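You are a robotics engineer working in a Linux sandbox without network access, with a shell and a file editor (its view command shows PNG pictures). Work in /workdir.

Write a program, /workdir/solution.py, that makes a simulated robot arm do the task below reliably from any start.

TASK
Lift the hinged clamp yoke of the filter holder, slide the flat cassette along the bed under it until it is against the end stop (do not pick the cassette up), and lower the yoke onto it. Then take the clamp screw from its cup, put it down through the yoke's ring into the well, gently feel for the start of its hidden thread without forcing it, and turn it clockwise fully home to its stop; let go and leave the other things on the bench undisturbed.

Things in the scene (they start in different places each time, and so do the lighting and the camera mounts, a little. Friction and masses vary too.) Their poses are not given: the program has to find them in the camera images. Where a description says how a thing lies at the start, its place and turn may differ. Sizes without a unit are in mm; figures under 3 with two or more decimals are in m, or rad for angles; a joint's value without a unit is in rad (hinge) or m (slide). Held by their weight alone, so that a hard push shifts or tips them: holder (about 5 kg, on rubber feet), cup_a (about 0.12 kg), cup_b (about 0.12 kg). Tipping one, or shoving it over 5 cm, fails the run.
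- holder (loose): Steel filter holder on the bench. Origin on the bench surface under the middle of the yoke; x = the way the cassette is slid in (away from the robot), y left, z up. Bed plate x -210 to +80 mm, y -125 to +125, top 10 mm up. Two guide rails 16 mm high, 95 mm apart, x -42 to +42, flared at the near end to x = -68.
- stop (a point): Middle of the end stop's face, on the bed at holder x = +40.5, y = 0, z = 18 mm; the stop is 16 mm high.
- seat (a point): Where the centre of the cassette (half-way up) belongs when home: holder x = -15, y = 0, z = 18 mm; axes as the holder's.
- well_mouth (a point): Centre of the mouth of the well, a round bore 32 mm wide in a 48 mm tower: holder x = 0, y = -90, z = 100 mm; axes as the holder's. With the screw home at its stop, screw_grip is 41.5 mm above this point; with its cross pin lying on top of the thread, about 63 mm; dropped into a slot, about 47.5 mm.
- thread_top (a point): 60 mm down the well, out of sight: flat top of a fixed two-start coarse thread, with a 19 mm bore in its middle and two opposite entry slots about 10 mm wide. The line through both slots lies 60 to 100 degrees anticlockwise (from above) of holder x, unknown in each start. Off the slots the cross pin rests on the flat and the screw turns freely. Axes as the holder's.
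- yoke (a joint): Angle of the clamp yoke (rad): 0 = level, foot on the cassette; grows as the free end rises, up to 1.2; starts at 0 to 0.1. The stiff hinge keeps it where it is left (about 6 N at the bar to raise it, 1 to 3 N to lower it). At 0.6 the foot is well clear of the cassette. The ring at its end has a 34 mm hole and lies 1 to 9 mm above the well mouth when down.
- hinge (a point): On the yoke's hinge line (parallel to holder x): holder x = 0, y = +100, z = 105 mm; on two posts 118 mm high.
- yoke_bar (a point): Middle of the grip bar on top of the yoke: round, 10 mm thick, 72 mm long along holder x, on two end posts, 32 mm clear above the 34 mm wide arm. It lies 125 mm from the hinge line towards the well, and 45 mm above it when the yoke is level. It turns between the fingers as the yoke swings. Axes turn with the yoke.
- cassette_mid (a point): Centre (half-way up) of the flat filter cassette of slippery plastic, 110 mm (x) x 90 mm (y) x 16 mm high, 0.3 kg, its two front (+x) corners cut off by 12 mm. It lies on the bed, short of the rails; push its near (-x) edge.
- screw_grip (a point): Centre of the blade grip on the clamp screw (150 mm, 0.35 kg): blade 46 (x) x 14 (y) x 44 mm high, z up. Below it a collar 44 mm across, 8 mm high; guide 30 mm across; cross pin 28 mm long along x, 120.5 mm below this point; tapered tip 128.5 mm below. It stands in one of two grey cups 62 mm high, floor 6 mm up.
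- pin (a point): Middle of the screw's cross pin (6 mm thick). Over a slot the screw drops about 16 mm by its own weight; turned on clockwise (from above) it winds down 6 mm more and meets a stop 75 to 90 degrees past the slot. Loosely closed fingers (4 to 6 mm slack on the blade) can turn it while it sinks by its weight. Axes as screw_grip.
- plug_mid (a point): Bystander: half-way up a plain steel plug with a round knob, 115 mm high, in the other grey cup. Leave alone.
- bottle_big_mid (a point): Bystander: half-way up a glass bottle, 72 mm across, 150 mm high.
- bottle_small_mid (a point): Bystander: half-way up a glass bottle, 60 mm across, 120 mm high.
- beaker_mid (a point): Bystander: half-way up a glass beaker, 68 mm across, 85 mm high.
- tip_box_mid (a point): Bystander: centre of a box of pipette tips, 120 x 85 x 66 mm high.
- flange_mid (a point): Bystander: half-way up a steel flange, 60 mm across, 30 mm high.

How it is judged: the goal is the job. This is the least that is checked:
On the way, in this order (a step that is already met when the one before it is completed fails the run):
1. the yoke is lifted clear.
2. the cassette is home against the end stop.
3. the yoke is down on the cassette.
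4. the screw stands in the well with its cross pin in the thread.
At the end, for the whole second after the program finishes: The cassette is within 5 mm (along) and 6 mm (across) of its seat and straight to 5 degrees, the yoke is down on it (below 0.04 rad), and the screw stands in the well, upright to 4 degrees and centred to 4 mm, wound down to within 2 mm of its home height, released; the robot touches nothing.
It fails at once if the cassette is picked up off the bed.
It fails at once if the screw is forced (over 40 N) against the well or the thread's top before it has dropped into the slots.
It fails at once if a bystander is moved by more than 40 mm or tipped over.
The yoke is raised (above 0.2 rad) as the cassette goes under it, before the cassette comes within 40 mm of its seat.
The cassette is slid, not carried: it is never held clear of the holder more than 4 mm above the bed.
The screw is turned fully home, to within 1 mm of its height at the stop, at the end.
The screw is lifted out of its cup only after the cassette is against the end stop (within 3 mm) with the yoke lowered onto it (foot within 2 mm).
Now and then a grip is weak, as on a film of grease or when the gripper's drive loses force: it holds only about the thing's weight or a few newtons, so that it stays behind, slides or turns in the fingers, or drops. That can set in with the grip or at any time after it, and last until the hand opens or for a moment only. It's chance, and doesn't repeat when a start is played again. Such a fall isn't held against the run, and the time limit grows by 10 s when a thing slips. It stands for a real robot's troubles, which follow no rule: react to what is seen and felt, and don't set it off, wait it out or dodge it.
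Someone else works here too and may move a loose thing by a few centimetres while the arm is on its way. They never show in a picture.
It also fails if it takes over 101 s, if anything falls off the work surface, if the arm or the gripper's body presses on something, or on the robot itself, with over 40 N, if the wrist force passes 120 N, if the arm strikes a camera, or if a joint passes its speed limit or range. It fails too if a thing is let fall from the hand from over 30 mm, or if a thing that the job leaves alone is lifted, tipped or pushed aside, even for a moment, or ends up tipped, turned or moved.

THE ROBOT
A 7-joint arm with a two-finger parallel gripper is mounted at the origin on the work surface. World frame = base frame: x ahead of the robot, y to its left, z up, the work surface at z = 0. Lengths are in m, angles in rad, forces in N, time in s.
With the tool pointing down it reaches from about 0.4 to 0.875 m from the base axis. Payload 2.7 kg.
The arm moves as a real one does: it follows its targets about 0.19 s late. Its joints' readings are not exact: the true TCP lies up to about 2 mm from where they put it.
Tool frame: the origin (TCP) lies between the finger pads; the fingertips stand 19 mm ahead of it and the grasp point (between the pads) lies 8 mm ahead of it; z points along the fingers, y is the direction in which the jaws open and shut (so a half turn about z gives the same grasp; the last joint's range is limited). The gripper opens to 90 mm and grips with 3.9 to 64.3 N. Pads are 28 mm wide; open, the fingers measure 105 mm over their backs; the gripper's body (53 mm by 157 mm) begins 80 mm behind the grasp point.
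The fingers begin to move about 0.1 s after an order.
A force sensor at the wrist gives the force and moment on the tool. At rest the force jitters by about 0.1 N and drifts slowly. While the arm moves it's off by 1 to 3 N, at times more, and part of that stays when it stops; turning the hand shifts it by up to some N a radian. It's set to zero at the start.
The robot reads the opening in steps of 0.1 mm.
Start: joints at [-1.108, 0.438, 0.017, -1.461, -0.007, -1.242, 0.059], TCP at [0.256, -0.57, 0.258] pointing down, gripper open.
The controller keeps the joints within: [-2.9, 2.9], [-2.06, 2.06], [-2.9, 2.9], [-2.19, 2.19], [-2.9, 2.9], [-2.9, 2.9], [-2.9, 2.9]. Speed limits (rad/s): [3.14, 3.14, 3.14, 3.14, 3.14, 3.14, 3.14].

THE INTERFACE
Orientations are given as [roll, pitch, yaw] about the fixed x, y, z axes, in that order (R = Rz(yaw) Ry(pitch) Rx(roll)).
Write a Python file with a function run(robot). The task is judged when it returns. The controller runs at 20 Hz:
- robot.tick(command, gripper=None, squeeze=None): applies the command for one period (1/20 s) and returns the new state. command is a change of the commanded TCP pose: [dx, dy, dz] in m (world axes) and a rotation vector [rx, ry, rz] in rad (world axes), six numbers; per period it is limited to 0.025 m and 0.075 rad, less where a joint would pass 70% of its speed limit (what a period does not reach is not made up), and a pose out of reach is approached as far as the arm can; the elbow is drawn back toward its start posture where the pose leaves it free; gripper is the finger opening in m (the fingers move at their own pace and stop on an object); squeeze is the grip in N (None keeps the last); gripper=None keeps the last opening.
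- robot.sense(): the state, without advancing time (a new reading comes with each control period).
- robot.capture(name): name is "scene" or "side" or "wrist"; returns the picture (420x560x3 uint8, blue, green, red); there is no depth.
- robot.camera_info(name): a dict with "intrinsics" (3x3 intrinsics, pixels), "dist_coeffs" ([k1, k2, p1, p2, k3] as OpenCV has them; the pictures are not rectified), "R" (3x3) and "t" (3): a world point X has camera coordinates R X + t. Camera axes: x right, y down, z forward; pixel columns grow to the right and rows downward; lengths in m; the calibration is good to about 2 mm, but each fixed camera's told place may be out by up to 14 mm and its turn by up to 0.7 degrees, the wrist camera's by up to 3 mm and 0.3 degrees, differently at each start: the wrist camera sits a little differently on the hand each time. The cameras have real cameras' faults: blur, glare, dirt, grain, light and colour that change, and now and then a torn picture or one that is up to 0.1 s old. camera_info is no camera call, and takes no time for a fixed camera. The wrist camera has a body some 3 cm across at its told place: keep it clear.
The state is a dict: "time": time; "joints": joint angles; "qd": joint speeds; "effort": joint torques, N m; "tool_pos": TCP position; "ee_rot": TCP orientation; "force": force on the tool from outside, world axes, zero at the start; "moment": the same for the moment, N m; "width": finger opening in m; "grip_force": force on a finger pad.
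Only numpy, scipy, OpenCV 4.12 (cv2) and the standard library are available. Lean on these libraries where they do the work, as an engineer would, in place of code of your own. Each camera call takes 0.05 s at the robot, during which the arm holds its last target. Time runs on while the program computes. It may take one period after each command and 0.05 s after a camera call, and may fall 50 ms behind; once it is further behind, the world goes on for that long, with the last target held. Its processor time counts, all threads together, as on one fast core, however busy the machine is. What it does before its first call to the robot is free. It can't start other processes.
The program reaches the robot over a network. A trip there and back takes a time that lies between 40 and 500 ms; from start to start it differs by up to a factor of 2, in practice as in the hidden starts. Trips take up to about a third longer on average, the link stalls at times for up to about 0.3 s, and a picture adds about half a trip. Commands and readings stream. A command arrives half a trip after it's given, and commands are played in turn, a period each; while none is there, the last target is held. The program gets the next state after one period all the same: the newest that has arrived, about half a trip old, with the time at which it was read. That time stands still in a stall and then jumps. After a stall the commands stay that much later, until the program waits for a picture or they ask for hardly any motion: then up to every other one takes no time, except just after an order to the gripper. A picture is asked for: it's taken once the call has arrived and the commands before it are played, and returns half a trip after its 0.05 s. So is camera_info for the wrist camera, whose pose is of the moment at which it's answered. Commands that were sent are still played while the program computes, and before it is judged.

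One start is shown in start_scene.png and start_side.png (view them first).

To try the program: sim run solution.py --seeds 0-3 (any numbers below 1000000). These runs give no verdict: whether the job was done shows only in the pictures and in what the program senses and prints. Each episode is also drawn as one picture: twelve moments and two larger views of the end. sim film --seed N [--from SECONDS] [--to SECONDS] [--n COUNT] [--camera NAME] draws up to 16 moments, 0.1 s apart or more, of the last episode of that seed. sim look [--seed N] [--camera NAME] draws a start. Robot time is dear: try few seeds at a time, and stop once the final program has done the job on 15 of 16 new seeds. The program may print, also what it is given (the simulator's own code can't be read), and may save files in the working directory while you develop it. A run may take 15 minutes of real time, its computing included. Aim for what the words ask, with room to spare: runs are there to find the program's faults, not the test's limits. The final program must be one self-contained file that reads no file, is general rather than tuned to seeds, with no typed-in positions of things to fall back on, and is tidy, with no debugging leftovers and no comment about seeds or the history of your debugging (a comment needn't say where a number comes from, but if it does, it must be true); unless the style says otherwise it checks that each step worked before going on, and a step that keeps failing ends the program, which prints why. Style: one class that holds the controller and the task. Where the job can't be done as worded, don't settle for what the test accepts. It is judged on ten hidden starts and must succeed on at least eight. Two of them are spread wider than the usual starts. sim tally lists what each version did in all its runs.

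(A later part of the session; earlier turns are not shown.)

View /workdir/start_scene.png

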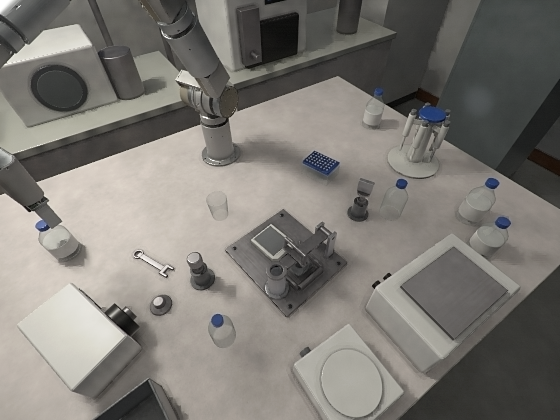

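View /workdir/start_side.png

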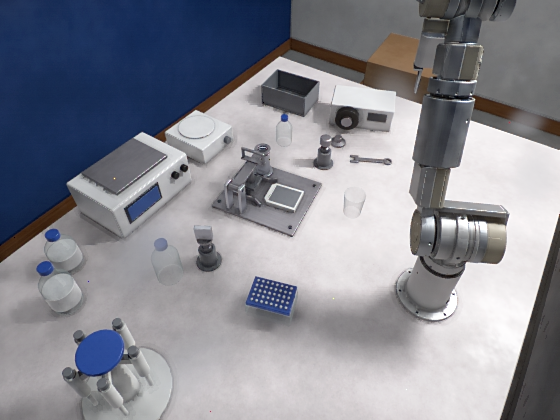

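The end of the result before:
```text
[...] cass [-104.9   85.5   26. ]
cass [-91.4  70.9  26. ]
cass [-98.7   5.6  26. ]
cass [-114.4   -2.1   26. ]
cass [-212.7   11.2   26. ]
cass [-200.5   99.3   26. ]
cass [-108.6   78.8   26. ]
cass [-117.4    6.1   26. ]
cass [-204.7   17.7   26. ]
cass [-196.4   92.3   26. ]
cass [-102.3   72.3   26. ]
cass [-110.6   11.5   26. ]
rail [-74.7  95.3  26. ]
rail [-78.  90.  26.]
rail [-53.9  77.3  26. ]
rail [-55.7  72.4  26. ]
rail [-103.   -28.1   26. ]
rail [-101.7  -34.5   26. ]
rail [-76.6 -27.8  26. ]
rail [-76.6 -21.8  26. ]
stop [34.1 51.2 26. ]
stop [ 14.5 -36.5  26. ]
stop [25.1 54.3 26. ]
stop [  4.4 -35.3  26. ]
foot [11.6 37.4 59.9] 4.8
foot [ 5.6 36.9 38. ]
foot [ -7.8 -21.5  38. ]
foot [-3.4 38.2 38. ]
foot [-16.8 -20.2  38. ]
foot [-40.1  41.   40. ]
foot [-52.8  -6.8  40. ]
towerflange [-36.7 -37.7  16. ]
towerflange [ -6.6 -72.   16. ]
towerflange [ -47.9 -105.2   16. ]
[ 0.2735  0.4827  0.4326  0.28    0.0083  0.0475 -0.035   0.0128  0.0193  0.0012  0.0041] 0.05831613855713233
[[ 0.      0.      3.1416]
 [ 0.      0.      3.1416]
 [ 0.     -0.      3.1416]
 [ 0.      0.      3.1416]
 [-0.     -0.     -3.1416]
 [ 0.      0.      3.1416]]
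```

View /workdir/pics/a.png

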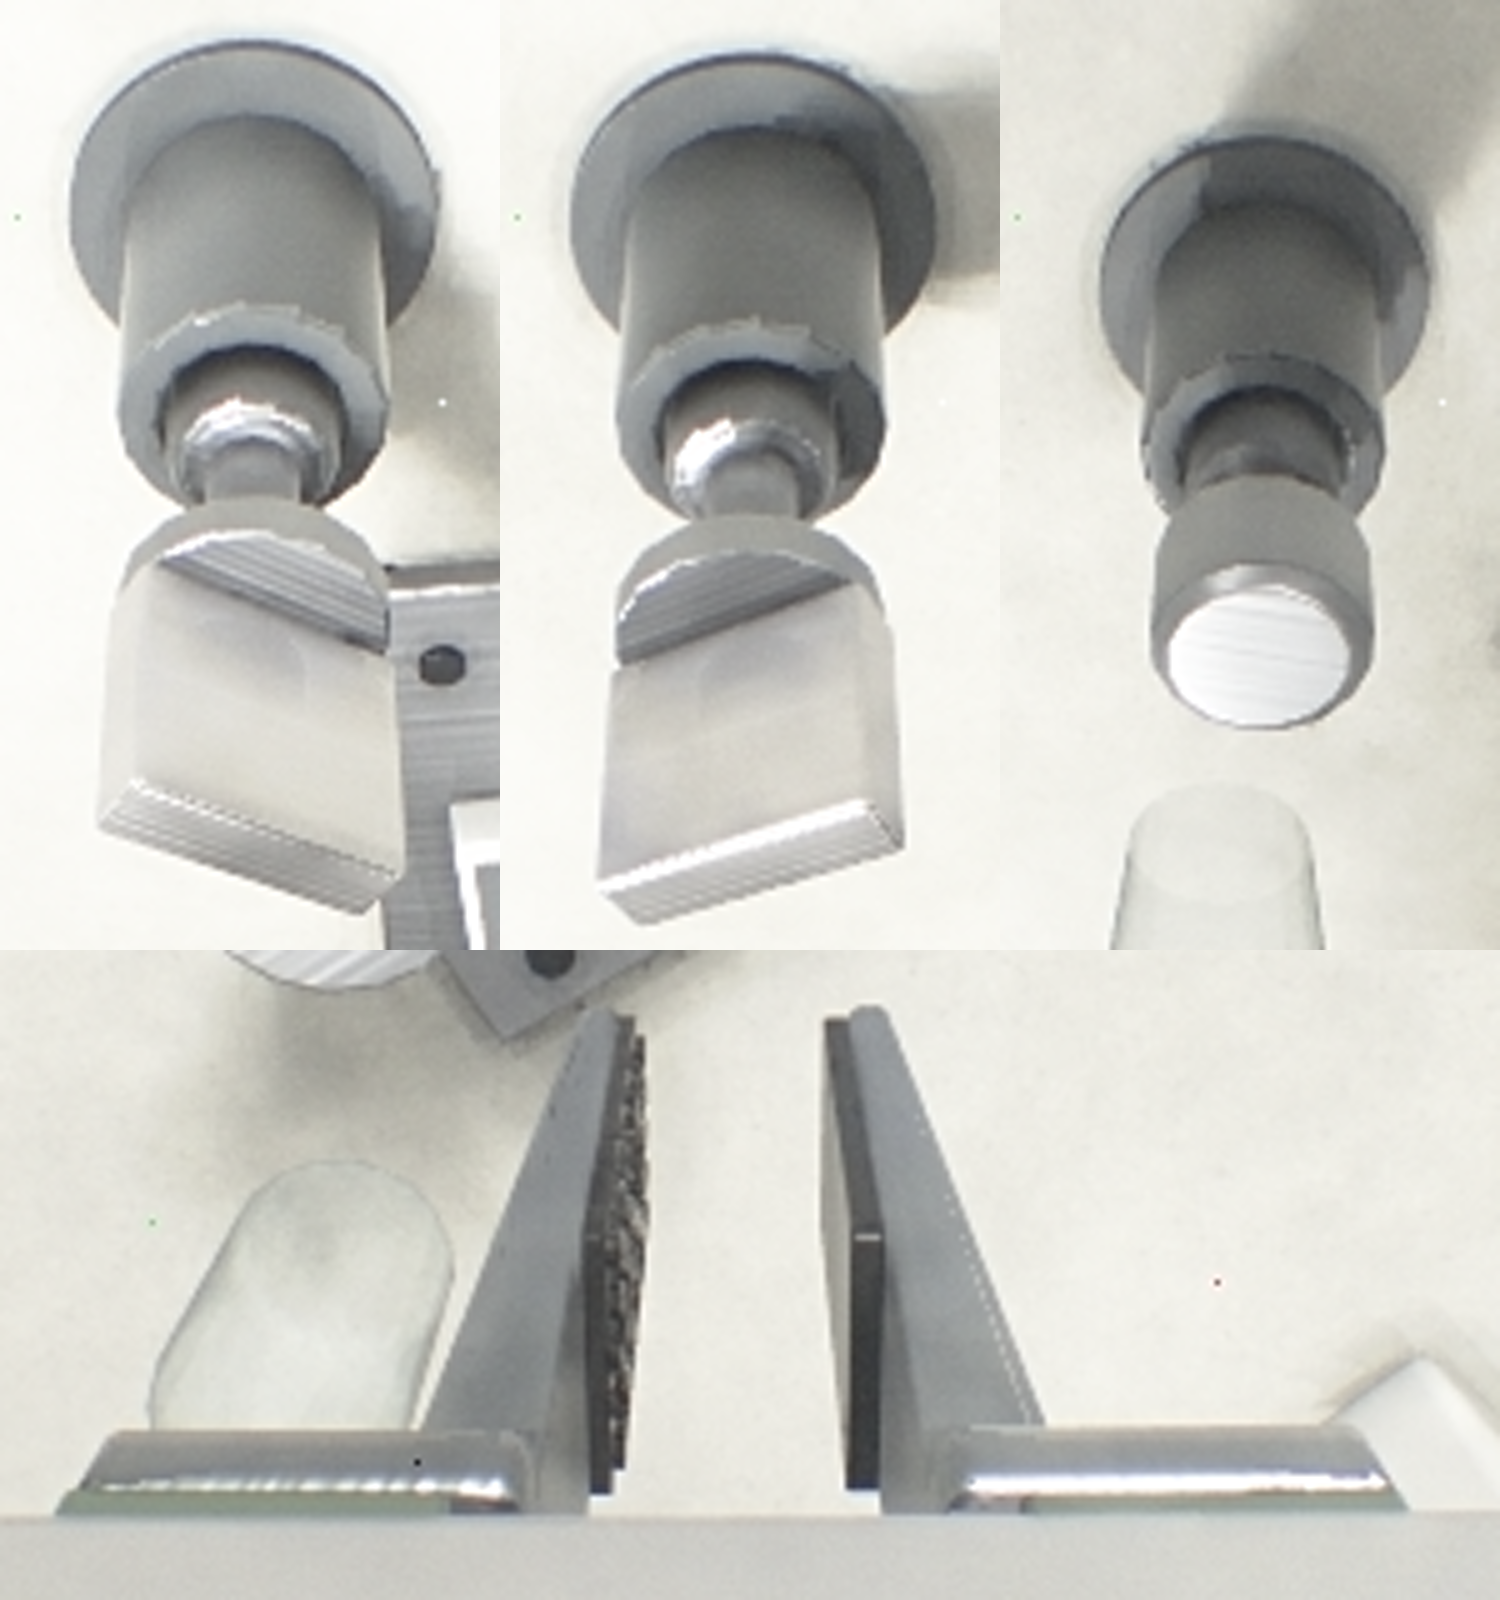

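```bash
cd /workdir && python3 - <<'E'
s=open('dev/v4.py').read()
s=s.replace(",(7,1089,774))[0]",",(4,343,380),(3,1649,1031))[0]").replace(",(7,1135,779))",")")
s=s.replace("(7,1442,1088))","(7,1442,1088),(3,1262,1070),(5,1575,403))").replace("(7,1343,930))","(7,1343,930),(3,1446,1070),(5,1410,407))")
s=s.replace("[a[4+i],0,L]","[a[4+i],a[11+i],L]").replace("+[0]*7","+[0]*14").replace("(fk(Q,a)[0]-X).ravel()","np.r_[(fk(Q,a)[0]-X).ravel(),a[4:]*1e-3]")
open('dev/v4.py','w').write(s)
E
python3 dev/v4.py
```

```text
[[ 0.6486  0.0655  0.0144]
 [ 0.6075 -0.1755  0.0156]
 [ 0.325  -0.1257  0.015 ]
 [ 0.3684  0.1144  0.017 ]]
[ 0.5514 -0.0415  0.    ] -0.1737083987702824
bolt [ 64.2 100.4  16.1] 4.7
bolt [ 63.3 -98.5  17.6] 2.9
bolt [-189.6  -98.    18.7] 2.8
bolt [-190.5  100.9   15.1] 2.7
ring [ -1.5 -89.4 128.2] 3.0
ring o [  -2.9 -120.3  118. ]
ring o [ -2.6 -65.9 118. ]
ring i [  -2.9 -110.6  118. ]
post [ 24.4 112.9 118. ]
post [ 23.9  85.4 118. ]
post [ 15.5 114.  118. ]
post [-23.7 113.4 118. ]
post [-32.5 114.5 118. ]
post [-33.   86.4 118. ]
arm [ 12.1  84.9 114. ]
arm [-19.1  87.8 114. ]
arm [ 12.8 -64.7 114. ]
arm [-20.2 -66.1 114. ]
barend [ 38.1 -19.7 168.1] 5.7
barend [-41.  -19.5 169.1] 4.1
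crossplate [ 40.8 -16.8 126.4] 4.0
crossplate [-40.3 -16.3 125.1] 2.2
cass [-97.   49.8  26. ]
cass [-80.7  38.3  26. ]
cass [-74.1 -27.1  26. ]
cass [-87.8 -37.9  26. ]
cass [-186.7  -45.6   26. ]
cass [-193.3   43.1   26. ]
cass [-99.1  42.4  26. ]
cass [-92.5 -30.5  26. ]
cass [-180.3  -37.6   26. ]
cass [-187.9   37.1   26. ]
cass [-91.6  37.4  26. ]
cass [-86.9 -23.8  26. ]
rail [-69.5  65.7  26. ]
rail [-71.6  59.9  26. ]
rail [-45.4  52.5  26. ]
rail [-46.1  47.4  26. ]
rail [-71.2 -60.9  26. ]
rail [-68.6 -66.8  26. ]
rail [-45.5 -55.   26. ]
rail [-46.7 -49.2  26. ]
stop [46.1 45.6 26. ]
stop [ 45.5 -44.3  26. ]
stop [36.6 46.6 26. ]
stop [ 35.4 -45.2  26. ]
foot [27.  27.3 59.9] 4.8
foot [21.3 25.6 38. ]
foot [ 20.5 -34.3  38. ]
foot [12.2 25.  38. ]
foot [ 11.4 -35.   38. ]
foot [-24.3  19.9  40. ]
foot [-26.6 -29.5  40. ]
towerflange [ -4.4 -56.2  16. ]
towerflange [ 32.3 -83.5  16. ]
towerflange [  -1.1 -124.6   16. ]
[ 0.2588  0.4993  0.4342  0.3127  0.      0.     -0.      0.      0.     -0.      0.      0.0353  0.0353 -0.0299 -0.0299 -0.0218 -0.0219 -0.    ] 3.5349997398385084e-05
[[ 0.      0.      3.1416]
 [ 0.      0.      3.1416]
 [ 0.     -0.      3.1416]
 [ 0.      0.      3.1416]
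 [-0.     -0.     -3.1416]
 [ 0.      0.      3.1416]]
```

```bash
cd /workdir && cat > dev/v6.py <<'E'
from common import *
o,log=pickle.load(open('dev/d/p2.pkl','rb'))
for i,(p,s) in enumerate(log[45:100]): print(i,round(s['time'],3),p*1000,(s['tool_pos']-p)*1000,s['force'],s['moment'],np.abs(s['qd']).max().round(3))
E
python3 dev/v6.py; python3 -c "import matplotlib"
```

```text
0 2.683 [437.6936 -36.1022 465.849 ] [-27.4955 -76.0894 -30.4639] [-0.7616  0.1511 -0.7118] [0.0203 0.0073 0.0086] 0.446
1 2.742 [440.2326 -28.6538 468.7685] [-24.8428 -67.9609 -27.115 ] [-0.1943  1.078  -1.1654] [0.0411 0.     0.0004] 0.425
2 2.783 [442.4414 -22.174  471.3084] [-23.7796 -63.9585 -25.1418] [ 0.4725  0.3122 -1.4221] [ 0.0245 -0.0026  0.0114] 0.414
3 2.817 [444.3267 -16.6433 473.4763] [-23.2349 -61.3919 -23.6408] [-0.3392  0.445  -0.0051] [0.0368 0.0088 0.0048] 0.4
4 2.883 [445.8991 -12.0305 475.2844] [-20.5175 -50.9058 -18.4008] [-0.4738 -0.2874  0.36  ] [0.0515 0.0164 0.007 ] 0.375
5 2.933 [447.1735  -8.2918 476.7499] [-18.7401 -44.3785 -15.3591] [-0.3463  0.8336  0.2605] [0.063  0.0097 0.0015] 0.354
6 2.983 [448.1694  -5.3702 477.895 ] [-16.8934 -37.96   -12.7631] [-0.7142 -0.2017  0.2592] [0.0437 0.0216 0.0072] 0.335
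7 3.025 [448.9109  -3.195  478.7477] [-15.4617 -33.0909 -10.9017] [-0.6054 -0.5037  0.7547] [0.0366 0.0232 0.0064] 0.317
8 3.067 [449.4269  -1.6812 479.341 ] [-14.0104 -28.2587  -9.1302] [-0.3554  0.5185  0.0735] [0.0311 0.0015 0.0072] 0.302
9 3.133 [449.7516  -0.7287 479.7144] [-11.3875 -20.3883  -6.2026] [-0.9556  0.0236 -0.1737] [0.0202 0.0296 0.0015] 0.273
10 3.183 [449.9244  -0.2217 479.9131] [ -9.2052 -15.3944  -4.4033] [-0.8627 -0.4159 -0.1957] [0.0011 0.0294 0.012 ] 0.249
11 3.233 [449.9903  -0.0285 479.9888] [ -6.9379 -10.7048  -2.9014] [-0.3663 -0.0612 -0.2179] [0.0309 0.0129 0.0128] 0.231
12 3.283 [450.   0. 480.] [-4.8395 -6.5826 -1.7268] [-0.5717 -0.1367  0.0508] [0.017  0.0193 0.0051] 0.21
13 3.333 [450.   0. 480.] [-3.1057 -2.7106 -0.9365] [-0.4507  0.4295 -0.3195] [0.0665 0.0163 0.013 ] 0.196
14 3.383 [450.   0. 480.] [-1.8814 -0.2796 -0.4468] [-0.6903  0.3088 -0.2476] [0.0503 0.0079 0.0025] 0.182
15 3.433 [450.   0. 480.] [-1.1259  0.5888 -0.047 ] [-0.9278  0.1203 -0.0879] [0.0178 0.0213 0.0116] 0.166
16 3.483 [450.   0. 480.] [-0.665   0.6607  0.1934] [-1.0639  0.1455 -0.0422] [0.016  0.0299 0.0115] 0.154
17 3.525 [450.   0. 480.] [-0.4415  0.4772  0.3135] [-0.9109  0.0572 -0.2644] [0.0115 0.0401 0.0107] 0.151
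18 3.583 [450.   0. 480.] [-0.2367  0.1952  0.4164] [-1.0842 -0.1013 -0.1259] [0.0112 0.0321 0.0114] 0.146
19 3.633 [450.   0. 480.] [-0.1252  0.0123  0.5301] [-1.2278 -0.1561 -0.5091] [-0.0011  0.034   0.0088] 0.14
20 3.667 [450.   0. 480.] [-0.0717 -0.0767  0.5671] [-1.0463 -0.1075 -0.3451] [-0.0071  0.0332  0.0112] 0.137
21 3.733 [450.   0. 480.] [-0.0191 -0.2189  0.6449] [-1.0221 -0.0083 -0.3907] [0.0066 0.0312 0.0085] 0.13
22 3.783 [450.   0. 480.] [ 0.0245 -0.2482  0.6926] [-1.0725 -0.246  -0.3258] [-0.0013  0.0374  0.0179] 0.127
23 4.167 [450.0355  -0.2719 480.4609] [ 0.0571 -0.1224  0.3964] [-1.178  -0.0532 -0.2796] [0.0011 0.0453 0.0026] 0.027
24 4.217 [450.1065  -0.4244 478.9736] [0.0043 0.0855 1.8697] [-0.8799  0.0853 -0.1289] [0.0017 0.0276 0.0065] 0.016
25 4.267 [450.2806  -0.7985 475.3257] [-0.1706  0.4678  5.5243] [-1.0034  0.031  -0.2525] [0.0099 0.0266 0.0079] 0.012
26 4.317 [450.5846  -1.4515 468.958 ] [-0.482   1.1136 11.8857] [-0.9858  0.1513 -0.2848] [0.0083 0.0329 0.0105] 0.024
27 4.367 [451.0304  -2.4094 459.6164] [-0.9894  2.0329 21.1683] [-1.095   0.0569 -0.3852] [0.0077 0.0316 0.0118] 0.041
28 4.408 [451.6177  -3.6712 447.311 ] [-1.6674  3.2616 33.3245] [-1.0518  0.175  -0.2692] [0.0011 0.0363 0.0093] 0.059
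29 4.442 [452.3353  -5.213  432.2756] [-2.485   4.7235 48.272 ] [-0.8829 -0.0288 -0.3261] [0.0061 0.0317 0.0069] 0.074
30 4.517 [453.1633  -6.992  414.9272] [-2.5     6.1319 64.5794] [-0.9782 -0.1013  0.9043] [-0.0009  0.0318  0.0076] 0.194
31 4.558 [454.075   -8.9508 395.8248] [-2.3652  7.7934 80.7264] [-0.3288  0.5711  0.8782] [0.0119 0.0143 0.006 ] 0.276
32 4.617 [455.0389 -11.0217 375.6295] [-2.5649  9.131  93.0457] [-1.0291 -0.2467  0.8632] [0.0143 0.0374 0.0145] 0.376
33 4.667 [456.0205 -13.1307 355.0631] [ -3.0829  10.3338 104.0751] [-0.8815 -0.5938  0.2793] [0.0207 0.0366 0.008 ] 0.482
34 4.717 [456.9844 -15.2016 334.8677] [ -3.2178  11.2377 112.4869] [-1.0426 -0.4336  0.9945] [0.006  0.0383 0.0106] 0.594
35 4.767 [457.8961 -17.1604 315.7654] [ -3.1144  11.7797 117.5691] [-1.6317 -1.0051  1.0247] [0.0158 0.0337 0.0092] 0.69
36 4.808 [458.7241 -18.9394 298.417 ] [ -3.0338  12.1925 121.6447] [-0.9138 -0.757   0.4868] [0.0175 0.0315 0.0065] 0.761
37 4.867 [459.4417 -20.4812 283.3816] [ -2.4441  11.59   116.207 ] [-0.4781 -0.5616  0.5797] [0.0071 0.0323 0.0108] 0.832
38 4.917 [460.029  -21.743  271.0762] [ -1.9572  10.9209 109.7373] [-0.1329 -0.036   0.4242] [0.0111 0.0164 0.0099] 0.865
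39 4.958 [460.4748 -22.7009 261.7345] [ -1.6042  10.2176 103.0654] [-0.6536 -0.1676  0.2552] [-0.0015  0.0248  0.0117] 0.868
40 5.017 [460.7787 -23.3539 255.3669] [-0.9684  8.5825 87.253 ] [-0.1045 -0.6668 -0.6501] [0.003  0.0222 0.007 ] 0.845
41 5.067 [460.9528 -23.728  251.719 ] [-0.5248  7.091  72.7777] [-0.4536 -0.7874 -1.7736] [-0.0135  0.0199  0.0054] 0.792
42 5.1 [461.0238 -23.8805 250.2316] [-0.3162  6.0394 62.973 ] [-1.6711  0.0369 -1.69  ] [ 0.0026  0.0243 -0.0009] 0.739
43 5.167 [461.0349 -23.9042 250.    ] [ 0.0452  4.0457 43.2   ] [-1.2535 -1.5442 -1.6897] [-0.0066  0.0202  0.0083] 0.613
44 5.2 [461.0349 -23.9042 250.    ] [ 0.1585  3.1962 34.7366] [-0.5503 -0.9291 -1.7871] [0.0034 0.0169 0.0095] 0.536
45 5.258 [461.0349 -23.9042 250.    ] [ 0.1911  1.9358 22.6143] [-0.4658 -0.8361 -0.8574] [-0.0116  0.0183  0.0082] 0.405
46 5.317 [461.0349 -23.9042 250.    ] [ 0.2232  1.0496 14.0302] [-0.4055 -0.1457 -1.9369] [-0.0003  0.0218  0.0063] 0.277
47 5.367 [461.0349 -23.9042 250.    ] [0.3851 0.5346 9.1363] [-0.7748 -0.0377 -0.4951] [-0.0004  0.0183  0.0075] 0.201
48 5.4 [461.0349 -23.9042 250.    ] [0.4994 0.3399 6.88  ] [-0.8663  0.1962 -1.1533] [-0.0073  0.0192  0.001 ] 0.155
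49 5.467 [461.0349 -23.9042 250.    ] [0.6496 0.089  4.1077] [-0.8523 -0.1426 -0.2588] [-0.0002  0.0291  0.0137] 0.085
50 5.517 [461.0349 -23.9042 250.    ] [ 0.7262 -0.0885  2.9977] [-0.8262 -0.4329 -0.0996] [0.0025 0.0203 0.0023] 0.076
51 5.55 [461.0349 -23.9042 250.    ] [ 0.7146 -0.1428  2.4963] [-0.5667 -0.1111  0.086 ] [-0.0002  0.02    0.0062] 0.074
52 5.617 [461.0349 -23.9042 250.    ] [ 0.6929 -0.3162  1.844 ] [-0.8532  0.0153 -0.005 ] [0.0023 0.0211 0.0001] 0.071
53 5.667 [461.0349 -23.9042 250.    ] [ 0.6171 -0.4372  1.5347] [-0.5499 -0.1099  0.0339] [0.0028 0.0188 0.0008] 0.071
54 6.05 [461.6619 -24.334  251.5345] [-0.9603 -0.668  -1.4857] [-0.5993 -0.1982 -0.0185] [-0.0077  0.0118  0.0077] 0.029
Traceback (most recent call last):
  File "<string>", line 1, in <module>
    import matplotlib
ModuleNotFoundError: No module named 'matplotlib'
```

```bash
cd /workdir && cat > dev/vis.py <<'E'
from types import SimpleNamespace

import cv2
import numpy as np
from scipy.optimize import least_squares
from scipy.spatial.transform import Rotation

MM = 1e-3


def pose(x=0.0, y=0.0, z=0.0, roll=0.0, pitch=0.0, yaw=0.0):
    """4x4 transform from a position and fixed-axis angles."""
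    T = np.eye(4)
    T[:3, :3] = Rotation.from_euler("xyz", [roll, pitch, yaw]).as_matrix()
    T[:3, 3] = x, y, z
    return T


def apply(T, points):
    return np.asarray(points) @ T[:3, :3].T + T[:3, 3]


def wrap(angle, period=2 * np.pi):
    return (angle + period / 2) % period - period / 2


# ---- Edge models: convex prisms, sizes in mm ----

def prism(outline, low, high, axis="z", round_=False, weight=1.0, caps=(0, 1), hole=False, step=4.0):
    """Edge samples and bounding planes of a convex anticlockwise outline drawn out along an axis.

    Each sample is a row of: point, tangent, the normals of its two faces, weight, and whether it
    shows only as a silhouette. A hole has just its upper rim and hides nothing.
    """
    corners = np.asarray(outline, float)
    sides = np.roll(corners, -1, 0) - corners
    lengths = np.linalg.norm(sides, axis=1)
    along = np.c_[sides / lengths[:, None], np.zeros(len(sides))]
    up = np.array([0.0, 0.0, 1.0])
    out = np.cross(along, up)
    rows = []

    def edge(start, tangent, length, face_a, face_b, silhouette):
        n = max(1, int(length / step))
        points = start + np.outer((np.arange(n) + 0.5) / n * length, tangent)
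        rows.append(np.c_[points * MM, np.tile([*tangent, *face_a, *face_b, weight, silhouette], (n, 1))])

    for i, corner in enumerate(corners):
        for cap in (1,) if hole else caps:
            edge(np.r_[corner, (low, high)[cap]], along[i], lengths[i], out[i], (-up, up)[cap], False)
        if not hole:
            edge(np.r_[corner, low], up, high - low, out[i], out[i - 1], round_)
    order = {"z": [0, 1, 2], "x": [2, 0, 1], "y": [1, 2, 0]}[axis]
    edges = np.vstack(rows)
    edges[:, :12] = edges[:, :12].reshape(-1, 4, 3)[:, :, order].reshape(-1, 12)
    offsets = np.r_[np.sum(out[:, :2] * corners, 1), high, -low] * MM
    planes = np.c_[np.vstack([out, up, -up])[:, order], offsets]
    return SimpleNamespace(edges=edges[edges[:, 12] > 0], solids=[] if hole else [planes])


def box(x0, x1, y0, y1, z0, z1, **options):
    return prism([(x0, y0), (x1, y0), (x1, y1), (x0, y1)], z0, z1, **options)


def cylinder(a, b, radius, low, high, **options):
    angles = np.linspace(0, 2 * np.pi, 24 if radius > 10 else 12, endpoint=False)
    outline = (a, b) + radius * 1.005 * np.c_[np.cos(angles), np.sin(angles)]
    return prism(outline, low, high, round_=True, **options)


def union(*parts):
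    return SimpleNamespace(edges=np.vstack([p.edges for p in parts]), solids=[s for p in parts for s in p.solids])


# ---- Matching edge models to pictures ----

def make_view(picture, info):
    """A rectified picture's brightness gradient, with the camera's intrinsics."""
    K = np.asarray(info["intrinsics"], float)
    grey = cv2.cvtColor(picture, cv2.COLOR_BGR2GRAY).astype(np.float32)
    maps = cv2.initUndistortRectifyMap(K, np.asarray(info["dist_coeffs"], float), None, K, grey.shape[::-1], cv2.CV_32FC1)
    grey = cv2.remap(cv2.GaussianBlur(grey, (0, 0), 0.6), *maps, cv2.INTER_CUBIC, borderMode=cv2.BORDER_REPLICATE)
    grey = np.log(np.maximum(grey, 0) + 0.4 * np.median(grey) + 1)
    gradient = np.dstack([cv2.Scharr(grey, cv2.CV_32F, *d, scale=1 / 32) for d in ((1, 0), (0, 1))])
    floor = 0.012 + 2 * np.median(np.abs(gradient[::3, ::3]))
    return SimpleNamespace(K=K, gradient=gradient / floor, picture=picture, info=info)


def project(view, points):
    return points[..., :2] / np.maximum(points[..., 2:], 0.01) * np.diag(view.K)[:2] + view.K[:2, 2]


def visible_edges(view, placed):
    """For each (model, pose in the camera's frame): the edge samples that the camera can see."""
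    solids = [(s, T) for model, T in placed for s in model.solids]
    normals = np.vstack([s[:, :3] @ T[:3, :3].T for s, T in solids]).astype(np.float32)
    offsets = np.concatenate([s[:, 3] + s[:, :3] @ T[:3, :3].T @ T[:3, 3] - 0.4 * MM for s, T in solids]).astype(np.float32)
    starts = np.cumsum([0] + [len(s) for s, _ in solids[:-1]])
    seen = []
    for model, T in placed:
        edges = model.edges
        to_eye = -T[:3, :3].T @ T[:3, 3] - edges[:, :3]
        front_a, front_b = (np.sum(to_eye * edges[:, k:k + 3], 1) > 0 for k in (6, 9))
        index = np.flatnonzero(np.where(edges[:, 13] > 0, front_a != front_b, front_a | front_b))
        points = apply(T, edges[index, :3])
        uv = project(view, points)
        inside = np.all((uv > 5) & (uv < np.array(view.gradient.shape[1::-1]) - 6), 1)
        index, points = index[inside], points[inside]
        slope = points.astype(np.float32) @ normals.T + 1e-12
        crossing = offsets / slope
        enter = np.maximum.reduceat(np.where(slope < 0, crossing, 0), starts, axis=1)
        leave = np.minimum.reduceat(np.where(slope > 0, crossing, 1), starts, axis=1)
        seen.append(index[~np.any(enter < leave, 1)])
    return seen


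def edge_pixels(view, placed, seen, shift=0.0):
    return project(view, np.vstack([apply(T, m.edges[i, :3] + shift * m.edges[i, 3:6]) for (m, T), i in zip(placed, seen)]))


def linearise(view, place, x):
    """Visible samples at parameters x: pixels, unit normals, weights, pixel motion per parameter."""
    placed = place(x, view)
    seen = visible_edges(view, placed)
    uv = edge_pixels(view, placed, seen)
    tangent = edge_pixels(view, placed, seen, MM) - uv
    length = np.linalg.norm(tangent, axis=1) + 1e-9
    weight = np.concatenate([m.edges[i, 12] for (m, _), i in zip(placed, seen)]) * np.minimum(length, 1)
    motion = np.stack([edge_pixels(view, place(x + d, view), seen) - uv for d in 1e-6 * np.eye(len(x))], 2) * 1e6
    weight *= np.abs(motion).max((1, 2)) > 1e-3
    part = np.concatenate([np.full(len(i), k) for k, i in enumerate(seen)])
    keep = weight > 0
    normal = tangent[:, ::-1] * (1, -1) / length[:, None]
    return SimpleNamespace(uv=uv[keep], normal=normal[keep], weight=weight[keep], motion=motion[keep], part=part[keep])


def nearest_edges(view, samples, reach):
    """Along each sample's normal: the offset in pixels of the likeliest edge, and its strength (0..1)."""
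    n = samples.normal
    offsets = np.arange(-reach - 0.5, reach + 0.6, 0.5)
    line = samples.uv[:, None] + offsets[:, None] * n[:, None]
    gradient = sum(cv2.remap(view.gradient, (line + s * (n[:, ::-1] * (1, -1))[:, None]).astype(np.float32), None,
                             cv2.INTER_LINEAR) for s in (-1.5, 0, 1.5)) / 3
    across = np.abs(np.einsum("nkc,nc->nk", gradient, n))
    aside = np.abs(np.einsum("nkc,nc->nk", gradient, n[:, ::-1] * (1, -1)))
    left, mid, right = across[:, :-2], across[:, 1:-1], across[:, 2:]
    clean = np.maximum(mid - aside[:, 1:-1], 0)
    strength = np.where((mid >= left) & (mid > right), clean / (clean + 1), 0)
    rows = np.arange(len(n))
    best = np.argmax(strength * np.exp(-0.7 * (offsets[1:-1] / reach) ** 2), 1)
    left, mid, right = left[rows, best], mid[rows, best], right[rows, best]
    peak = np.clip(0.5 * (left - right) / np.minimum(left - 2 * mid + right, -1e-6), -0.5, 0.5)
    return offsets[1:-1][best] + 0.5 * peak, strength[rows, best]


def refine(views, place, start, spread, reaches=(5, 3, 2, 1.5), centre=None):
    """Fit parameters so that place(x, view)'s edges fall on the pictures' edges.

    spread is each parameter's prior deviation about centre. Returns the parameters and, for each
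    placed model, the support (0..1) that the pictures give it.
    """
    x, spread = np.array(start, float), np.asarray(spread, float)
    centre = x.copy() if centre is None else np.asarray(centre)
    for reach in reaches:
        samples = [linearise(view, place, x) for view in views]
        found = [nearest_edges(view, s, reach) for view, s in zip(views, samples) if len(s.uv)]
        if not found:
            return x, np.zeros(len(place(x, views[0])))
        offset, strength = np.concatenate(found, 1)
        weight = np.concatenate([s.weight for s in samples])
        J = np.vstack([np.einsum("nc,ncp->np", s.normal, s.motion) for s in samples]) * spread
        step, scale = np.zeros(len(x)), 0.35 * reach
        for _ in range(6):
            w = 0.3 * weight * strength / (1 + ((offset - J @ step) / scale) ** 2)
            step = np.linalg.solve((J.T * w) @ J + np.eye(len(x)), (J.T * w) @ offset + (centre - x) / spread)
        x += step * spread
    part = np.concatenate([s.part for s in samples])
    count = len(place(x, views[0]))
    agree = weight * strength * np.exp(-0.5 * (offset - J @ step) ** 2)
    return x, np.bincount(part, agree, count) / (np.bincount(part, weight, count) + 3)
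E
cat > dev/draw.py <<'E'
from vis import *
import vis
def draw(view,placed,f=2,crop=None,mod=vis):
    im=cv2.undistort(view.picture,view.K,np.asarray(view.info['dist_coeffs'],float))
    im=cv2.resize(im,None,fx=f,fy=f,interpolation=cv2.INTER_CUBIC)
    seen=mod.visible_edges(view,placed)
    cols=[(0,0,255),(0,200,0),(255,0,0),(255,0,255),(0,160,255),(255,255,0),(0,255,255)]*2
    allp=[]
    for k,(pl,i) in enumerate(zip(placed,seen)):
        uv=mod.edge_pixels(view,[pl],[i])
        for p in uv: cv2.circle(im,tuple(int(round(c*16)) for c in (p+.5)*f-.5),16 if f>2 else 12,cols[k],-1,cv2.LINE_AA,4)
    if crop is not None: im=im[int(crop[2]*f):int(crop[3]*f),int(crop[0]*f):int(crop[1]*f)]
    return im
def sheet(ims,n,path):
    ims=list(ims); h=max(i.shape[0] for i in ims); w=max(i.shape[1] for i in ims)
    ims=[cv2.copyMakeBorder(i,0,h-i.shape[0],0,w-i.shape[1],cv2.BORDER_CONSTANT) for i in ims]
    ims+=[ims[0]*0]*(-len(ims)%n)
    cv2.imwrite(path,np.vstack([np.hstack(ims[i:i+n]) for i in range(0,len(ims),n)]))
E
cat > dev/dims1.py <<'E'
from common import *
from vis import *
from draw import *
import functools
o,log=pickle.load(open('dev/d/p2.pkl','rb'))
V=[]
for n,im,ci,s in o:
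    if n!='wrist':continue
    v=make_view(im,ci);T=np.eye(4);T[:3,:3]=ci['R'];T[:3,3]=ci['t'];v.cw=T;v.width=s['width'];v.tool=pose(*s['tool_pos'],*s['ee_rot']);v.k=len(V);V.append(v)
HE=V[0].cw@V[0].tool
D0=dict(bx0=-192,bx1=62,by=100,br=6,bh=12,px0=20,px1=28,py=14,tr=24,fr=33,fh=16,rw=53,sx=50,sy=45,az0=-5,az1=8,ro=27,rz0=-4,rz1=4,hr=9,cpx=40,cpy=8,cpz=13,ftx=25,fty=25,ftz=-71,
 wx0=-49,wx1=39,wy=37,fx=-69,fy=61,bl=38)
def models(D):
    d=SimpleNamespace(**D)
    base=union(box(-210,80,-125,125,0,10),*[cylinder(x,y,d.br,10,d.bh,caps=(1,),weight=1.5) for x in(d.bx0,d.bx1) for y in(-d.by,d.by)],
      box(d.px0,d.px1,100-d.py,100+d.py,10,118,caps=(1,)),box(-d.px1,-d.px0,100-d.py,100+d.py,10,118,caps=(1,)),
      cylinder(0,-90,d.tr,10,100),cylinder(0,-90,d.fr,10,d.fh,caps=(1,)),cylinder(0,-90,16,40,100,hole=True),
      box(-44,42,47.5,d.rw,10,26,caps=(1,)),box(-44,42,-d.rw,-47.5,10,26,caps=(1,)),box(40.5,d.sx,-d.sy,d.sy,10,26,caps=(1,)),
      prism([(d.fx,d.fy),(-42,47.5),(-40,52.5),(d.fx+2,d.fy+5)],10,26,caps=(1,)),prism([(d.fx,-d.fy),(-42,-47.5),(-40,-52.5),(d.fx+2,-d.fy-5)][::-1],10,26,caps=(1,)))
    yoke=union(box(-17,17,-166,-8,d.az0,d.az1),cylinder(0,-190,d.ro,d.rz0,d.rz1),cylinder(0,-190,17,d.rz0,d.rz1,hole=True),cylinder(0,0,d.hr,-18,18,axis='x',caps=()),
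      cylinder(-125,45,5,-d.bl,d.bl,axis='x',caps=()),box(-d.cpx,d.cpx,-125-d.cpy,-125+d.cpy,d.az1,d.cpz),box(-d.ftx,d.ftx,-100-d.fty,-100+d.fty,-79,d.ftz),cylinder(0,-100,10,-71,-5,caps=()),
      cylinder(33,-125,4,13,42,caps=()),cylinder(-33,-125,4,13,42,caps=()))
    cas=union(prism([(-55,-45),(43,-45),(55,-33),(55,33),(43,45),(-55,45)],10,26),prism([(d.wx0,-d.wy),(d.wx1,-d.wy),(d.wx1,d.wy),(d.wx0,d.wy)],10,26.3,hole=True))
    return base,yoke,cas
@functools.lru_cache(200)
def M(t): return models(dict(zip(D0,t)))
@functools.lru_cache(20)
def grip(w):
    return union(box(-27,27,-80,80,-140,-72,weight=0),*[prism([(s*(w/2-2),20),(s*(w/2+9),20),(s*(w/2+20),-60),(s*(w/2-2),-60)][::s][::-1],-15,15,axis='x',weight=0) for s in(1,-1)],box(-23,23,w/2,90,-72,-55,weight=0),box(-23,23,-90,-w/2,-72,-55,weight=0))
def place(x,v):
    base,yoke,cas=M(tuple(x[13:13+len(D0)]) if len(x)>13 else tuple(D0.values()))
    he=pose(*x[7:13])@HE; cw=he@np.linalg.inv(v.tool)
    if len(x)>13+len(D0): cw=pose(*x[13+len(D0):].reshape(-1,6)[v.k])@cw
    H=cw@pose(x[0],x[1],0,yaw=x[2])
    return [(base,H),(yoke,H@pose(0,.1,.105,-x[3])),(cas,H@pose(x[4],x[5],0,yaw=x[6])),(grip(round(v.width*1000)),he)]
if __name__=='__main__':
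    x=np.array([.551,-.0415,-.175,.085,-.136,.003,.09]+[0]*6);sp=[.01,.01,.03,.03,.01,.01,.05]+[.003]*3+[.004]*3
    U=V[:8]
    x,q=refine(U,place,x,sp,(8,8,6,5,4,3,3,2,2));print(x,q)
    x=np.r_[x,list(D0.values()),np.zeros(48)];sp=sp+[3]*len(D0)+([.0007]*3+[.0015]*3)*8
    c=x.copy();c[7:13]=0
    x,q=refine(U,place,x,sp,(4,3,3,2,2,2,1.5),c);print(x[:13],q);print({k:round(float(a),1) for k,a in zip(D0,x[13:])});print(x[-48:].reshape(-1,6)*1000)
    print('cam in tool',np.linalg.inv(pose(*x[7:13])@HE)[:3,3]); pickle.dump(x,open('dev/d/x1.pkl','wb'))
    sheet([draw(v,place(x,v),3,(110,440,0,300)) for v in U[1:5]],2,'pics/a0.png');sheet([draw(v,place(x,v),3,(70,400,0,300)) for v in U[5:8]+U[:1]],2,'pics/a1.png')
E
time python3 dev/dims1.py
```

View /workdir/pics/a0.png

```text
[ 0.5511 -0.04   -0.1709  0.0576 -0.1309  0.0031  0.0857  0.0029  0.0021 -0.     -0.0029 -0.0045  0.0015] [0.4674 0.4356 0.608  0.    ]
Traceback (most recent call last):
  File "/workdir/dev/dims1.py", line 42, in <module>
    x,q=refine(U,place,x,sp,(4,3,3,2,2,2,1.5),c);print(x[:13],q);print({k:round(float(a),1) for k,a in zip(D0,x[13:])});print(x[-48:].reshape(-1,6)*1000)
        ~~~~~~^^^^^^^^^^^^^^^^^^^^^^^^^^^^^^^^^^
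  File "/workdir/dev/vis.py", line 165, in refine
    samples = [linearise(view, place, x) for view in views]
               ~~~~~~~~~^^^^^^^^^^^^^^^^
  File "/workdir/dev/vis.py", line 129, in linearise
    motion = np.stack([edge_pixels(view, place(x + d, view), seen) - uv for d in 1e-6 * np.eye(len(x))], 2) * 1e6
                       ~~~~~~~~~~~^^^^^^^^^^^^^^^^^^^^^^^^^^^^^^^^
  File "/workdir/dev/vis.py", line 118, in edge_pixels
    return project(view, np.vstack([apply(T, m.edges[i, :3] + shift * m.edges[i, 3:6]) for (m, T), i in zip(placed, seen)]))
                                             ~~~~~~~^^^^^^^
IndexError: index 1808 is out of bounds for axis 0 with size 1808

real	0m1.393s
user	0m3.326s
sys	0m0.140s
```

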